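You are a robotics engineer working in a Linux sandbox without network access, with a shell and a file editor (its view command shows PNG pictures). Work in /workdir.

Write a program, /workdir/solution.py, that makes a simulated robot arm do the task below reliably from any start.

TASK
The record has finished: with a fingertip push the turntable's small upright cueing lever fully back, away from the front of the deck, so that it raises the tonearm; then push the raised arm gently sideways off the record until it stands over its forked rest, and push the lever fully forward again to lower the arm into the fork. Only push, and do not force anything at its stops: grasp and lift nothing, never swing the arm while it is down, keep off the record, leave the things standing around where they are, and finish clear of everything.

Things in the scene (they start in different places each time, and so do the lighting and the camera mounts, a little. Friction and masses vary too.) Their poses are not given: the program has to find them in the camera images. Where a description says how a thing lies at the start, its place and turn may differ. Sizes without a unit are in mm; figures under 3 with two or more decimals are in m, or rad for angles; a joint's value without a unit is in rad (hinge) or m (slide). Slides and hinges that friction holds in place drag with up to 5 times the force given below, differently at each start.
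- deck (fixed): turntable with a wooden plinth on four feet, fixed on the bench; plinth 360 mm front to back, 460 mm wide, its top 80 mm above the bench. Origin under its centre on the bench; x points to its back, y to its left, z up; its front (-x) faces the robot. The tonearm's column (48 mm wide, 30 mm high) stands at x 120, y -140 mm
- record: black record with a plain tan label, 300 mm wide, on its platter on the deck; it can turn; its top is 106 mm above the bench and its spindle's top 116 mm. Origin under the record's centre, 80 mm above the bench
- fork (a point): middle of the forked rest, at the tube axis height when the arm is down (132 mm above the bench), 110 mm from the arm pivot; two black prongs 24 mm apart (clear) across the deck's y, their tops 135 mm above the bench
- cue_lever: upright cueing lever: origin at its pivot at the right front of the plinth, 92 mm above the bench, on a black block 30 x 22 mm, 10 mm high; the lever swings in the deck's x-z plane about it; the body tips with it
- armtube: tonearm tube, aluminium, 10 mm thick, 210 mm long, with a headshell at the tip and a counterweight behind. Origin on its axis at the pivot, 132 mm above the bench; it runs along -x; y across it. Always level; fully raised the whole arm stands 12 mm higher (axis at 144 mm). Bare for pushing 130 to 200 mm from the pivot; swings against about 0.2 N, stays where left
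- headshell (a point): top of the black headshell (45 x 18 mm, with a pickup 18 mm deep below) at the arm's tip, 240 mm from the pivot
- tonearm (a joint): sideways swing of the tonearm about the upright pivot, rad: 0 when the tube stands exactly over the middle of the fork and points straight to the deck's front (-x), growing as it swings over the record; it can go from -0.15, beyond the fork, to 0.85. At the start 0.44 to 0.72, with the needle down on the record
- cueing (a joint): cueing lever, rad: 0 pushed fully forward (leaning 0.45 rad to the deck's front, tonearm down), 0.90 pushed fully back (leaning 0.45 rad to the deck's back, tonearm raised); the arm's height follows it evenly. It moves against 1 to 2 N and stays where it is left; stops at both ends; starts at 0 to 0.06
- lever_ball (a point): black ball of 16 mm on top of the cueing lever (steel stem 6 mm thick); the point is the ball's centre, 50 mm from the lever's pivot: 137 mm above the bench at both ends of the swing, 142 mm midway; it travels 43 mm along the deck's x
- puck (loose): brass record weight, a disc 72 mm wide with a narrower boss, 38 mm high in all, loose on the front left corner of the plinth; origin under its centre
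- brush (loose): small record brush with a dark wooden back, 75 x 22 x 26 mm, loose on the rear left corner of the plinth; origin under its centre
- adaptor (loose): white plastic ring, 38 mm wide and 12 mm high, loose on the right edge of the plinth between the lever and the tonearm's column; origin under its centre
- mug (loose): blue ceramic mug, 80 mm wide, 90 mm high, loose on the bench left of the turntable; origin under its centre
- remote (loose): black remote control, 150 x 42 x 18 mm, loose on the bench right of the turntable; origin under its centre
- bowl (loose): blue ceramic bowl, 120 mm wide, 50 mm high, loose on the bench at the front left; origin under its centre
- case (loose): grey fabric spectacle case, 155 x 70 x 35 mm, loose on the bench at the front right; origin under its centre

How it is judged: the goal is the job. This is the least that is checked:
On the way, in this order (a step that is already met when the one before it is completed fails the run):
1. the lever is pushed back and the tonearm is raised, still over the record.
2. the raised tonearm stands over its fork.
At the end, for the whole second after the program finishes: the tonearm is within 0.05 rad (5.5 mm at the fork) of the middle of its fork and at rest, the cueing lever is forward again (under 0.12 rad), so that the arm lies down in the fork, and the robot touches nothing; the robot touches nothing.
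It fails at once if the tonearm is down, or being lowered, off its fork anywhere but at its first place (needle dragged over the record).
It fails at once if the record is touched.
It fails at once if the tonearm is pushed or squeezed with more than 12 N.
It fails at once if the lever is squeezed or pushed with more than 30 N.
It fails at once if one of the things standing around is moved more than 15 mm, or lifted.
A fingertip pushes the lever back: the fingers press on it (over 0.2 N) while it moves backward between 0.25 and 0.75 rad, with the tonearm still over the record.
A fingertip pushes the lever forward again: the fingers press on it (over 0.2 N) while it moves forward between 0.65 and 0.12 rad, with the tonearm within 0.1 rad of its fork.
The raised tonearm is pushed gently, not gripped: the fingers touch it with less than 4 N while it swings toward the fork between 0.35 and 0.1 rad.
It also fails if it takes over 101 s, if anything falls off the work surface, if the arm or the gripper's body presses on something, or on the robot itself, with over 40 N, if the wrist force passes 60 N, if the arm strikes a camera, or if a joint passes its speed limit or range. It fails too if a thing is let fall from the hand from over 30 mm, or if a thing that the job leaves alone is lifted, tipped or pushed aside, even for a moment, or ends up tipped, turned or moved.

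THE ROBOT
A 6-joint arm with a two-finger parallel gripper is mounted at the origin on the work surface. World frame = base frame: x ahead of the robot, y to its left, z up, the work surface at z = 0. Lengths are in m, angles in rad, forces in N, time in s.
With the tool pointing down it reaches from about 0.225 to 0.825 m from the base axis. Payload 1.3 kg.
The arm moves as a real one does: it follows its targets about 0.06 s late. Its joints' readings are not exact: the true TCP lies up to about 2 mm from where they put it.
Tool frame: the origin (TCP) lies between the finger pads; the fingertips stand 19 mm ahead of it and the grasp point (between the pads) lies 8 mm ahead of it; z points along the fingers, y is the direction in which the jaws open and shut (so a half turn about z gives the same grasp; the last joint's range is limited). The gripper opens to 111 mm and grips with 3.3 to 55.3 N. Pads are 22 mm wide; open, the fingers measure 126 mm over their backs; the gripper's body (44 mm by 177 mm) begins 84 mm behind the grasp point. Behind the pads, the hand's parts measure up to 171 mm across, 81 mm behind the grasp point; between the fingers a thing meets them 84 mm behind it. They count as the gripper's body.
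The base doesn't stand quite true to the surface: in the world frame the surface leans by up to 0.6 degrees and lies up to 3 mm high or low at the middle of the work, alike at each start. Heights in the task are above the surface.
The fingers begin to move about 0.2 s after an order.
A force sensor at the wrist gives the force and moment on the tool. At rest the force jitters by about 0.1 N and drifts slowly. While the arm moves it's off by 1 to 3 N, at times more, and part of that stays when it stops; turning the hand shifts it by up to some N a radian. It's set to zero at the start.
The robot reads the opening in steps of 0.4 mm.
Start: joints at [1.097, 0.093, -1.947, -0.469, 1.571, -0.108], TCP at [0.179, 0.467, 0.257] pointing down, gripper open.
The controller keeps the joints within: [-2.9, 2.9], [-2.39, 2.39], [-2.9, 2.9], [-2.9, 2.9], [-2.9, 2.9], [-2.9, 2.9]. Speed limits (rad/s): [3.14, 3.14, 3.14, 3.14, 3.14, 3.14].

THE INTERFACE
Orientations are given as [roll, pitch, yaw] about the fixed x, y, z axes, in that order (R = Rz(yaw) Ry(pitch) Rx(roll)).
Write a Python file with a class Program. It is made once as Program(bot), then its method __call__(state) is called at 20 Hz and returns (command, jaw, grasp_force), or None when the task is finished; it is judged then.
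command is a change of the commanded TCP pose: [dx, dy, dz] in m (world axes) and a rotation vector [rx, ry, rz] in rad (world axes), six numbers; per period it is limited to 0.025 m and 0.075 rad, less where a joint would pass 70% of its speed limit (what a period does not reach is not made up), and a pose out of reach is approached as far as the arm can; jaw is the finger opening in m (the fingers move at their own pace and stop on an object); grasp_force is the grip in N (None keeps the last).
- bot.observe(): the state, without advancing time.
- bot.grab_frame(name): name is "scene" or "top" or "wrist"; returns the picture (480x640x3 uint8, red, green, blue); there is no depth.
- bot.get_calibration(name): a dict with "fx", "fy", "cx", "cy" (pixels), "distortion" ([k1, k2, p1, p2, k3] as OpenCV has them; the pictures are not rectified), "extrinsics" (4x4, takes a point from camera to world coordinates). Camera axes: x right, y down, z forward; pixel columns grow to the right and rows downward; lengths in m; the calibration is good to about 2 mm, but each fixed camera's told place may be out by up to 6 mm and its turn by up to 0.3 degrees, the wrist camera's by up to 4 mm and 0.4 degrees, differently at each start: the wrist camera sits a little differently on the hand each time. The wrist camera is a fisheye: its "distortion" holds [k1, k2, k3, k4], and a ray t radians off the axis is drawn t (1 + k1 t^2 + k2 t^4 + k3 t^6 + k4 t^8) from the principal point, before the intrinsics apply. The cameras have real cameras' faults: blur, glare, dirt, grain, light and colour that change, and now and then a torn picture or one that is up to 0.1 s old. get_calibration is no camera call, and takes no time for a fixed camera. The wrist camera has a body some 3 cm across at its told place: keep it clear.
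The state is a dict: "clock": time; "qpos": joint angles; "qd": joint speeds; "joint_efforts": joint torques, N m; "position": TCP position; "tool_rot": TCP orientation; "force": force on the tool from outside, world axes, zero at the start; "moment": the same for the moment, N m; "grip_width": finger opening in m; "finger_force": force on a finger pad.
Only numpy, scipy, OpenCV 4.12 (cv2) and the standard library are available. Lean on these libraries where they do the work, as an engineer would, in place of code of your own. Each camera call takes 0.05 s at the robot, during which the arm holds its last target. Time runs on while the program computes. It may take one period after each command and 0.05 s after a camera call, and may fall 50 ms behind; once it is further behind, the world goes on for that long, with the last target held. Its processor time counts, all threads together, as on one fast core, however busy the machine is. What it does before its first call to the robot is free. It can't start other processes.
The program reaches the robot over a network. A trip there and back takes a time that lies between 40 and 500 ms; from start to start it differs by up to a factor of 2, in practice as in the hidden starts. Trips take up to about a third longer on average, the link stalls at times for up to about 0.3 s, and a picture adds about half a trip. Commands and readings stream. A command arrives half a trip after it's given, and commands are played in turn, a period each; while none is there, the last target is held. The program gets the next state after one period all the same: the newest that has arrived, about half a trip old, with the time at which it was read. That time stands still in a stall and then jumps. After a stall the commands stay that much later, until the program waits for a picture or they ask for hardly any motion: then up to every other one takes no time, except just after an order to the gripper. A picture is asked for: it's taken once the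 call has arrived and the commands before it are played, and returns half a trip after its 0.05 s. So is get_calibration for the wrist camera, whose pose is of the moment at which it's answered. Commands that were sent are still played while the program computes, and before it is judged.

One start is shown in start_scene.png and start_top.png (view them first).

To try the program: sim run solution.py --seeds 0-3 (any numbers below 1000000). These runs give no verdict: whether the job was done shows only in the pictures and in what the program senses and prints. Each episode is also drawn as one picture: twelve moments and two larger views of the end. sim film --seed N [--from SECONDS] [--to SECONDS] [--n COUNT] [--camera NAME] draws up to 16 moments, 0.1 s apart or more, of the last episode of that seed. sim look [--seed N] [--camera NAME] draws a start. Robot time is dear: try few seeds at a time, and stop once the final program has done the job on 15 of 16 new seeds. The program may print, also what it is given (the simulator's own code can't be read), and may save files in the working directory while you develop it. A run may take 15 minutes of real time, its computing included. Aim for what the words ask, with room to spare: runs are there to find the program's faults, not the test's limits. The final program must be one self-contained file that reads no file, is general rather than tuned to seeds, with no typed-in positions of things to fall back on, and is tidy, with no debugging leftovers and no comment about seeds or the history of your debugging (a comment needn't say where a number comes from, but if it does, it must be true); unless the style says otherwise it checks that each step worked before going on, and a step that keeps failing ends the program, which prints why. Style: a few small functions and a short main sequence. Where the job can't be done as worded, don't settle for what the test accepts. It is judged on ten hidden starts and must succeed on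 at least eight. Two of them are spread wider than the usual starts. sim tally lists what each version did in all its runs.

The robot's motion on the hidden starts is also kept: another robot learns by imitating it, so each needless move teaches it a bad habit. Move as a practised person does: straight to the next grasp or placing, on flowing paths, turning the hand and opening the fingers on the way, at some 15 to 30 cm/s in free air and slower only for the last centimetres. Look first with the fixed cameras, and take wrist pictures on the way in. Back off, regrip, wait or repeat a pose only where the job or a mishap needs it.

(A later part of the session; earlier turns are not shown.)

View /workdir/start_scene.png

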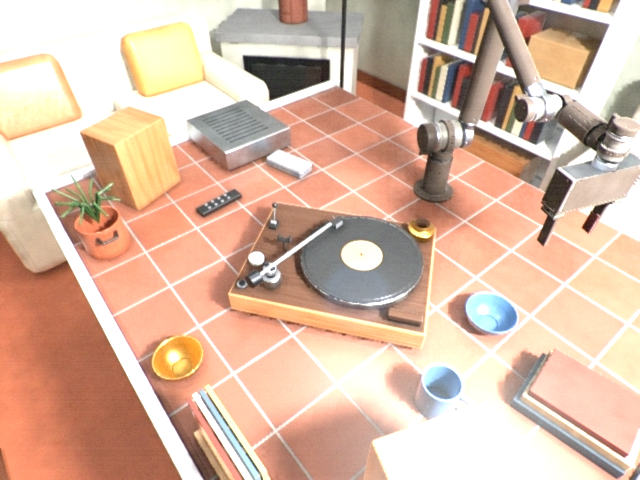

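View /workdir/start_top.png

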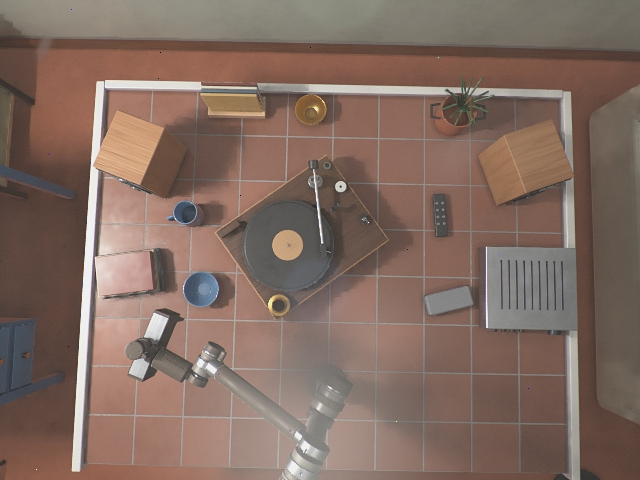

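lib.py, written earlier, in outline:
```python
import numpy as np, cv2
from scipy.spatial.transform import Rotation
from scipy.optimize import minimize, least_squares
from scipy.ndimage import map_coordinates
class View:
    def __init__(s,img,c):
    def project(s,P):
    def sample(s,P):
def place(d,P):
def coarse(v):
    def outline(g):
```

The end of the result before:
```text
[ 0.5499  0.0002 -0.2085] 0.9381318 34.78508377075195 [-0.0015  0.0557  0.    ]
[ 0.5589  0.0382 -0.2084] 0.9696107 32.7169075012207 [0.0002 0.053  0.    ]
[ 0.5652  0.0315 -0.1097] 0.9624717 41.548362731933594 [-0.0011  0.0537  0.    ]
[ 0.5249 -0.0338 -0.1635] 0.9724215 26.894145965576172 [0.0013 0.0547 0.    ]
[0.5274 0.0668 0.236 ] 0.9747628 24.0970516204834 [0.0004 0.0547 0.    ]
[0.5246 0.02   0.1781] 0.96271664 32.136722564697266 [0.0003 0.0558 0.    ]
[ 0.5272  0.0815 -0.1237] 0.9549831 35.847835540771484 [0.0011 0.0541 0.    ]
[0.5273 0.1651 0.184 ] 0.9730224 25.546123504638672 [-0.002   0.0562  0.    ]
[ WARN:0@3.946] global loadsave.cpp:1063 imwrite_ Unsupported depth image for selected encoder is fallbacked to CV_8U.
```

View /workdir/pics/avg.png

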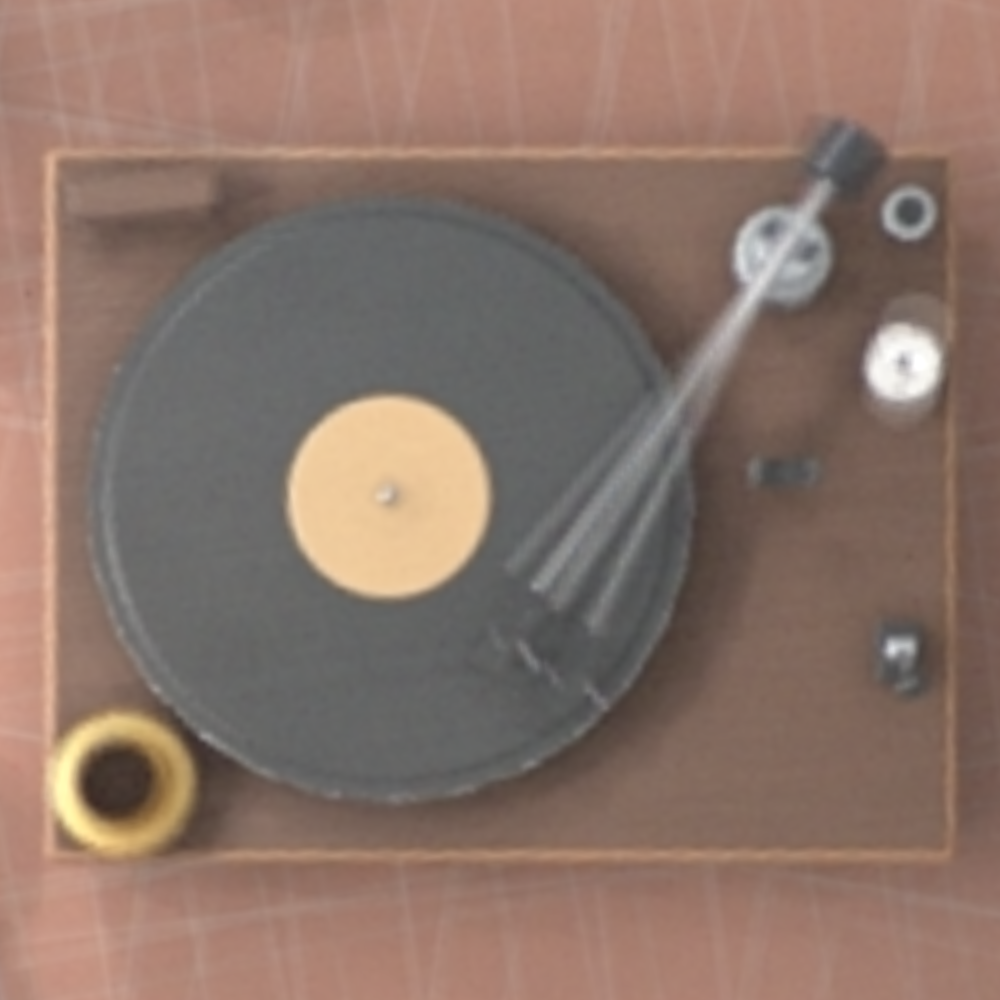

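```bash
cd /workdir; cat lib.py > probe1.py; cat >> probe1.py <<'E'
import pickle
class Program:
    def __init__(s,bot): s.bot=bot; s.g=s.run(); s.log=[]; s.p=None
    def __call__(s,st):
        s.st=st; c=next(s.g,None); s.log.append((st,s.p.copy()))
        return None if c is None else (c,0.0,10.)
    def move(s,p,yaw,T):
        p0,R0=s.p.copy(),s.R; rv=(Rotation.from_euler('xyz',[np.pi,0,yaw])*R0.inv()).as_rotvec()
        u=np.linspace(0,1,int(T*20)+1); u=u**3*(10-15*u+6*u*u)
        for du in np.diff(u):
            s.p=s.p+du*(p-p0); yield np.r_[du*(p-p0),du*rv]
        s.R=Rotation.from_rotvec(rv)*R0
    def run(s):
        b=s.bot; top=(b.grab_frame('top'),b.get_calibration('top')); D=coarse(View(*top))[0]
        st=b.observe(); print(st['clock'],st['position'],st['tool_rot'])
        s.p=st['position'].copy(); s.R=Rotation.from_euler('xyz',st['tool_rot']); out=[]
        for P,dy,T in (([-.13,-.2,.22],1.57,3.5),([-.13,-.14,.23],0,2),([-.135,-.2,.16],0,1),([-.03,-.1,.20],0,1.2)):
            yield from s.move(place(D,P),D[2]+dy,T)
            for _ in range(14): yield np.zeros(6)
            out.append((b.grab_frame('wrist'),b.get_calibration('wrist'),b.observe(),b.grab_frame('scene'),b.get_calibration('scene')))
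            st=b.observe(); print(st['clock'],st['position']-s.p,st['tool_rot'],D[2]+dy,st['force'],st['grip_width'],st['finger_force'])
        pickle.dump((D,out,s.log),open('data/w_%.3f.pkl'%D[0],'wb'))
E
sim run probe1.py --seeds 0-1; cat > v2.py <<'E'
from lib import *; import pickle,glob
f=sorted(glob.glob('data/w_*'))[0]
D,out,log=pickle.load(open(f,'rb'))
I=[cv2.resize(o[0],None,fx=1.5,fy=1.5,interpolation=cv2.INTER_CUBIC)[...,::-1] for o in out]
cv2.imwrite('pics/w.png',np.vstack([np.hstack(I[:2]),np.hstack(I[2:])]))
E
python3 v2.py
```

View /workdir/pics/w.png

```text
seed 0: ran (15.4 s, 0.09 s of it while the program computed)
  peaks (forces smoothed over 0.04 s; joint_speed as a share of its limit): {'wrist_N': 1.88, 'joint_speed': 0.53}
  printed:
    0.2667 [0.17819546 0.46239991 0.24646115] [-3.1392975   0.03026978  1.20244867]
    5.3083 [0.00054526 0.00428868 0.01103032] [ 3.13921158 -0.03032796  1.3634792 ] 1.361476605843974 [-0.64623291  0.09600034 -0.7170726 ] 0.000386 0.0
    8.8167 [0.00066979 0.00460329 0.01105008] [ 3.13922045 -0.03030658 -0.20572314] -0.20852339415602608 [ 1.56019307 -1.65837076 -0.66927926] 0.000386 0.0
    11.325 [0.00067495 0.0044858  0.01106678] [ 3.13918817 -0.03033686 -0.20579882] -0.20852339415602608 [ 1.27703115 -1.81426092 -0.4197091 ] 0.000386 0.0
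    14.0167 [0.00062349 0.00441772 0.01089457] [ 3.13934316 -0.02999745 -0.20619494] -0.20852339415602608 [ 1.40233128 -1.83060542 -0.47276777] 0.000386 0.0
seed 1: ran (16.86 s, 0.09 s of it while the program computed)
  peaks (forces smoothed over 0.04 s; joint_speed as a share of its limit): {'wrist_N': 1.88, 'joint_speed': 0.53}
  printed:
    0.375 [0.17810656 0.46224885 0.24617874] [-3.13920546  0.03111055  1.20247754]
    5.7 [0.00064878 0.00441027 0.01131387] [ 3.13913686 -0.03109413  1.36352945] 1.3615762551786976 [-0.05582745  0.36500813 -0.71353214] 0.000386 0.0
    9.55 [0.00074767 0.00475575 0.01133115] [ 3.1391285  -0.03114106 -0.20562345] -0.2084237448213025 [-1.70576105  0.22828596 -0.47789375] 0.000386 0.0
    12.3833 [0.00070521 0.00448626 0.0113396 ] [ 3.13910182 -0.03112876 -0.20614562] -0.2084237448213025 [-1.38103424  0.08851811 -0.68022785] 0.000386 0.0
    15.4333 [0.00051837 0.00292818 0.01114096] [ 3.13927101 -0.03054466 -0.20933764] -0.2084237448213025 [-1.75111407  0.1926925  -0.47465337] 0.000386 0.0
seed 0 drawn, picture: /workdir/pics/film_10_0.png
seed 1 drawn, picture: /workdir/pics/film_10_1.png
2 run
```

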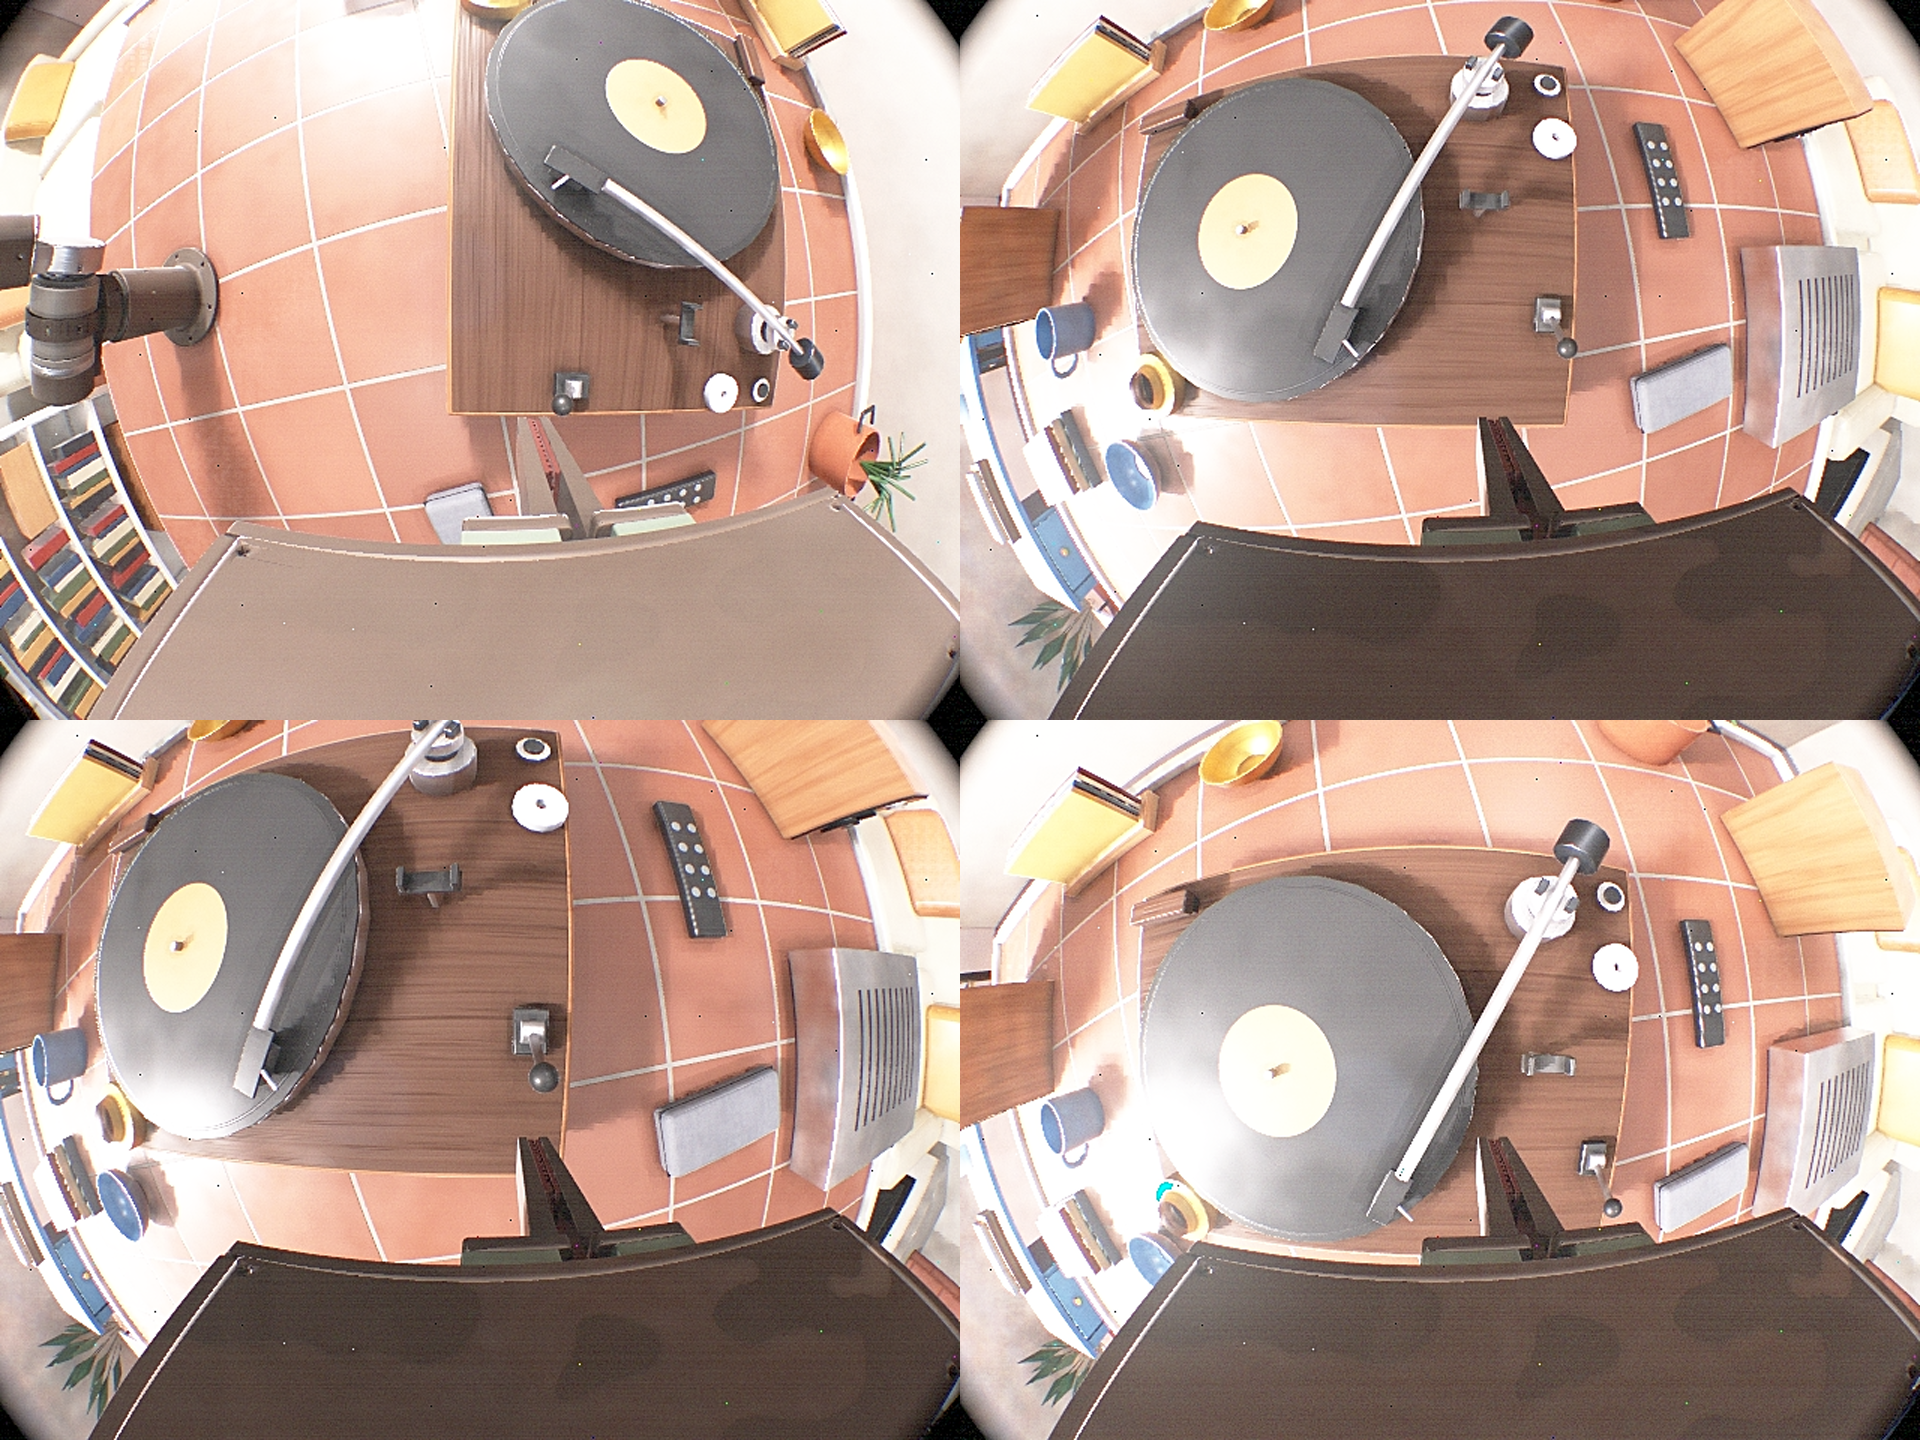

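```bash
cd /workdir; cat > v3.py <<'E'
from lib import *; import pickle,glob
np.set_printoptions(precision=4,suppress=True,linewidth=170)
fs=sorted(glob.glob('data/w_*'))
D,out,log=pickle.load(open(fs[1],'rb'))
for k,(st,p) in enumerate(log):
    if k<24 and k%2==0 or k%6==0: print(k,'%.2f'%st['clock'],p,st['position'],st['tool_rot'],st['force'].round(2))
I=[]
for f in fs:
  D,out,log=pickle.load(open(f,'rb'))
  for o in out:
    st=o[2];H=np.eye(4);H[:3,:3]=Rotation.from_euler('xyz',st['tool_rot']).as_matrix();H[:3,3]=st['position']
    X=np.linalg.inv(H)@o[1]['extrinsics'];print(X[:3,3],Rotation.from_matrix(X[:3,:3]).as_rotvec(),st['qpos'])
  for o in out[0],out[2]:
    st=o[2];R=Rotation.from_euler('xyz',st['tool_rot']);v=View(o[0],o[1])
    im=cv2.resize(o[0][220:380,300:440,::-1],None,fx=5,fy=5,interpolation=cv2.INTER_CUBIC)
    for P in [[a,b,.019] for a in(-.011,.011) for b in(-.0075,0,.0075)]:
        u=(v.project(R.apply(P)+st['position'])-[300,220]+.5)*5; cv2.circle(im,tuple(int(x) for x in u),3,(0,255,0),-1)
    I.append(im)
cv2.imwrite('pics/w.png',np.vstack([np.hstack(I[:2]),np.hstack(I[2:])]))
E
python3 v3.py
```

View /workdir/pics/w.png

View /workdir/pics/film_10_1.png

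```text
0 0.00 [0.1781 0.4622 0.2462] [0.1784 0.4629 0.2475] [-3.1397  0.0273  1.2026] [0. 0. 0.]
2 0.49 [0.1783 0.4618 0.2462] [0.1784 0.4627 0.2471] [-3.1395  0.0283  1.2025] [-0.23  0.61  0.19]
4 0.57 [0.1788 0.4603 0.2461] [0.1785 0.4628 0.2473] [-3.1397  0.0279  1.2023] [0.5  0.72 0.53]
6 0.68 [0.1799 0.4572 0.246 ] [0.1783 0.4623 0.2463] [-3.1393  0.0307  1.2022] [ 0.08  0.14 -2.06]
8 0.78 [0.1818 0.452  0.2457] [0.1784 0.4626 0.247 ] [-3.1394  0.0287  1.2023] [-0.18  0.26 -1.22]
10 0.88 [0.1845 0.4443 0.2454] [0.1787 0.463  0.2478] [-3.1398  0.0257  1.2033] [-0.28  0.56 -0.56]
12 0.99 [0.1882 0.4341 0.2449] [0.1788 0.4633 0.2518] [-3.1373  0.0143  1.2064] [ 0.02  0.34 -0.2 ]
14 1.07 [0.1928 0.4211 0.2444] [0.1795 0.4611 0.2544] [-3.1363  0.0072  1.2084] [-0.6   0.49 -0.18]
16 1.19 [0.1985 0.4053 0.2437] [0.1816 0.4541 0.2554] [-3.1373  0.0033  1.2119] [-0.39  0.44 -0.99]
18 1.26 [0.2051 0.3867 0.2428] [0.1834 0.4486 0.2558] [-3.1383  0.0014  1.2142] [-0.09  0.98 -0.75]
20 1.39 [0.2127 0.3656 0.2419] [0.1885 0.4348 0.2558] [-3.1398 -0.0009  1.2183] [ 0.7   0.97 -0.79]
22 1.47 [0.2212 0.342  0.2409] [0.1919 0.4246 0.2556] [-3.1396 -0.0021  1.2216] [-0.29  1.47 -1.67]
24 1.59 [0.2304 0.3162 0.2397] [0.2003 0.4035 0.2548] [-3.1406 -0.0035  1.2253] [-1.12  2.11 -1.8 ]
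30 1.88 [0.2617 0.2288 0.2359] [0.2246 0.3404 0.2527] [ 3.1353 -0.0063  1.2406] [-0.25  2.    1.2 ]
36 2.18 [0.2955 0.1342 0.2317] [0.2539 0.2584 0.2499] [ 3.1366 -0.0164  1.266 ] [ 1.37  1.53 -1.14]
42 2.48 [0.3281 0.0432 0.2277] [0.2877 0.1645 0.246 ] [ 3.1332 -0.0193  1.2965] [ 1.24  0.36 -1.4 ]
48 2.78 [ 0.3557 -0.0339  0.2243] [0.3199 0.0686 0.2426] [ 3.128  -0.012   1.3188] [0.4  0.7  2.55]
54 3.08 [ 0.3756 -0.0894  0.2218] [ 0.3449 -0.0143  0.2353] [ 3.1393 -0.0133  1.3338] [-0.34  0.22 -1.91]
60 3.38 [ 0.3866 -0.1203  0.2205] [ 0.3657 -0.0743  0.2329] [ 3.1413 -0.0156  1.3498] [-0.15 -0.44 -1.35]
66 3.68 [ 0.3901 -0.1301  0.22  ] [ 0.3816 -0.1117  0.232 ] [ 3.14   -0.0234  1.3588] [-0.28 -0.   -1.85]
72 3.98 [ 0.3903 -0.1305  0.22  ] [ 0.3897 -0.1247  0.2312] [ 3.1399 -0.0293  1.3643] [-0.13  0.39 -0.77]
78 4.28 [ 0.3903 -0.1305  0.22  ] [ 0.3909 -0.1258  0.2312] [ 3.1394 -0.0307  1.365 ] [ 0.04  0.41 -0.92]
84 4.58 [ 0.3903 -0.1305  0.22  ] [ 0.391  -0.1258  0.2313] [ 3.1392 -0.031   1.3651] [-0.02  0.36 -0.83]
90 5.97 [ 0.3908 -0.1282  0.2204] [ 0.3909 -0.1261  0.2313] [ 3.1391 -0.0311  1.3635] [-0.15  0.39 -0.64]
96 6.28 [ 0.3927 -0.1189  0.222 ] [ 0.3911 -0.1262  0.2315] [ 3.1392 -0.0308  1.3273] [-0.16  0.11 -0.72]
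102 6.61 [ 0.3959 -0.1039  0.2245] [ 0.3945 -0.1195  0.2324] [ 3.141  -0.031   1.1052] [-0.64 -0.05 -1.62]
108 6.90 [ 0.3993 -0.088   0.2272] [ 0.3992 -0.1071  0.2363] [ 3.1379 -0.0332  0.7602] [-0.49 -0.56 -1.31]
114 7.19 [ 0.4017 -0.0765  0.2292] [ 0.4026 -0.091   0.2389] [ 3.14   -0.0334  0.3253] [-1.61  0.59 -1.38]
120 7.51 [ 0.4027 -0.0721  0.23  ] [ 0.4052 -0.0768  0.2406] [ 3.1412 -0.0325 -0.0436] [-1.73 -0.85 -0.03]
126 7.81 [ 0.4027 -0.0718  0.23  ] [ 0.4061 -0.0705  0.2409] [ 3.1414 -0.0323 -0.2058] [-1.79  0.44 -0.02]
132 8.10 [ 0.4027 -0.0718  0.23  ] [ 0.4055 -0.0685  0.2428] [ 3.1395 -0.0353 -0.2133] [-1.83  0.15 -0.09]
138 8.40 [ 0.4027 -0.0719  0.2299] [ 0.4038 -0.0673  0.2417] [ 3.1392 -0.0322 -0.2075] [-1.52  0.1  -0.38]
144 9.85 [ 0.3986 -0.0854  0.2135] [ 0.4035 -0.0671  0.2413] [ 3.1391 -0.0311 -0.2056] [-1.82  0.2  -0.42]
150 10.15 [ 0.3895 -0.116   0.1765] [ 0.4026 -0.0679  0.2351] [-3.1361 -0.0384 -0.1929] [-1.22  0.29  1.34]
156 10.45 [ 0.3854 -0.1294  0.1601] [ 0.3931 -0.0996  0.199 ] [ 3.1405 -0.0344 -0.1971] [-1.66  0.1   1.  ]
162 10.75 [ 0.3854 -0.1295  0.16  ] [ 0.3866 -0.1222  0.1739] [-3.1402 -0.0337 -0.2046] [-1.55  0.44 -1.3 ]
168 11.06 [ 0.3854 -0.1295  0.16  ] [ 0.3861 -0.1249  0.1717] [ 3.1374 -0.0316 -0.205 ] [-1.68  0.36 -0.5 ]
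174 12.47 [ 0.3874 -0.1283  0.1606] [ 0.3861 -0.125   0.1713] [ 3.1391 -0.0311 -0.2061] [-1.4   0.11 -0.61]
180 12.78 [ 0.4194 -0.1086  0.171 ] [ 0.3861 -0.125   0.1713] [ 3.1391 -0.0311 -0.2062] [-1.49  0.15 -0.52]
186 13.09 [ 0.4749 -0.0743  0.189 ] [ 0.4087 -0.1105  0.1777] [ 3.1407 -0.0288 -0.2092] [-2.11  1.86 -0.7 ]
192 13.38 [ 0.5068 -0.0546  0.1994] [ 0.4617 -0.0779  0.1947] [ 3.1409 -0.0292 -0.2075] [-1.86  1.03 -1.65]
198 13.68 [ 0.5088 -0.0534  0.2   ] [ 0.5028 -0.0488  0.2076] [-3.1317 -0.0292 -0.2028] [-0.93  0.19 -0.69]
204 13.98 [ 0.5088 -0.0534  0.2   ] [ 0.509  -0.0495  0.2107] [ 3.1378 -0.03   -0.207 ] [-1.77  0.55 -0.47]
[ 0.0747 -0.0249 -0.1461] [-0.2084 -0.2072  1.5607] [-0.55   -0.0766 -2.2046 -0.5493  1.6001 -1.9143]
[ 0.0748 -0.0249 -0.1461] [-0.2084 -0.2072  1.5607] [-0.3945 -0.1209 -2.2289 -0.5674  1.5742 -0.1886]
[ 0.0747 -0.0249 -0.1461] [-0.2084 -0.2072  1.5607] [-0.5431  0.0279 -2.3572 -0.8437  1.5786 -0.3372]
[ 0.0748 -0.025  -0.1461] [-0.2084 -0.2072  1.5607] [-0.2777  0.1693 -2.0358 -0.6643  1.5707 -0.0718]
[ 0.0747 -0.0249 -0.1461] [-0.2084 -0.2072  1.5607] [-0.4584 -0.0908 -2.2176 -0.5507  1.6015 -1.8225]
[ 0.0747 -0.0249 -0.1461] [-0.2084 -0.2072  1.5607] [-0.2967 -0.1194 -2.2272 -0.5683  1.5712 -0.0909]
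[ 0.0747 -0.0249 -0.1461] [-0.2084 -0.2072  1.5607] [-0.4484  0.0152 -2.3701 -0.8454  1.5757 -0.2422]
[ 0.0748 -0.0249 -0.1461] [-0.2084 -0.2072  1.5607] [-0.2029  0.1773 -2.025  -0.662   1.568   0.0065]
```

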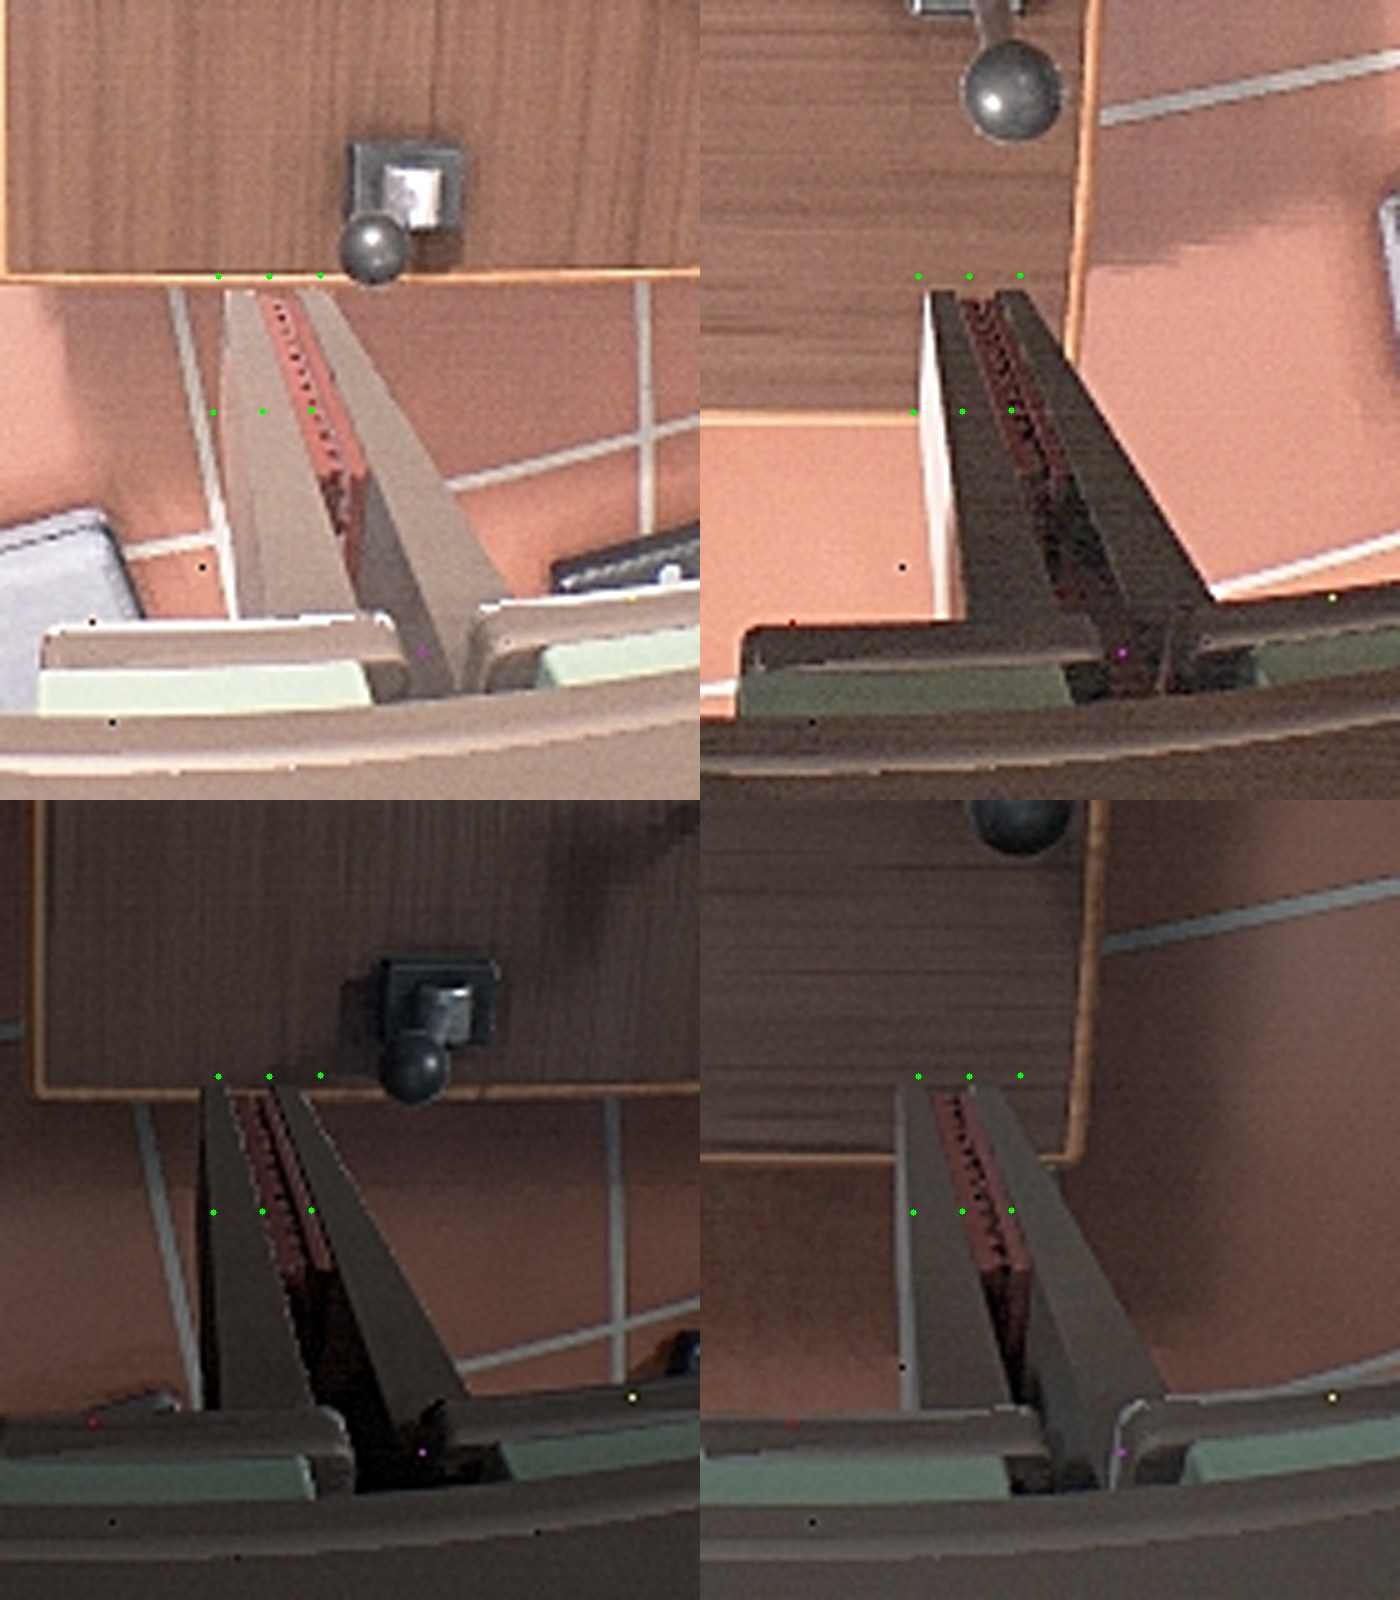

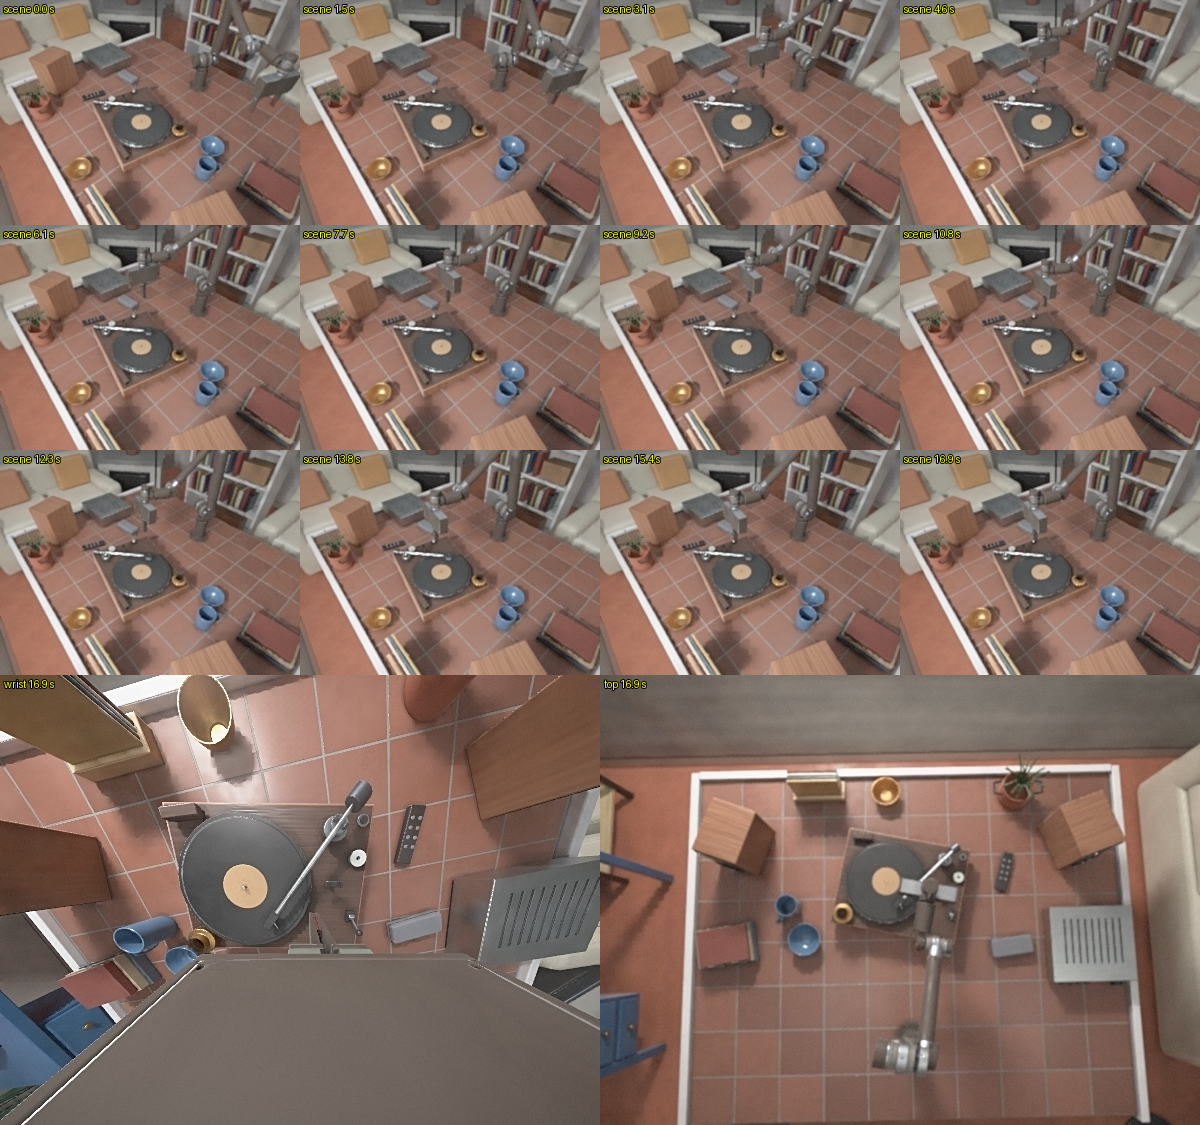

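```bash
cd /workdir; cat > v4.py <<'E'
from lib import *; import pickle,glob
I=[]
for f in sorted(glob.glob('data/w_*')):
  D,out,log=pickle.load(open(f,'rb')); o=out[2]; v=View(o[0],o[1])
  x,y=np.meshgrid(.2-np.arange(667)*.0006,.15-np.arange(667)*.0006,indexing='ij')
  im=v.sample(place(D,np.dstack([x,y,x*0+.08])))
  ch=np.log(im[...,0]+10)-np.log(im[...,2]+10)
  r=np.log(im[...,0]+10)
  I.append(np.hstack([im[...,::-1],np.dstack([ch*300+80]*3),np.dstack([(r-3.5)*120]*3)]))
cv2.imwrite('pics/w.png',np.clip(np.vstack(I),0,255).astype('u1'))
E
python3 v4.py
```

View /workdir/pics/w.png

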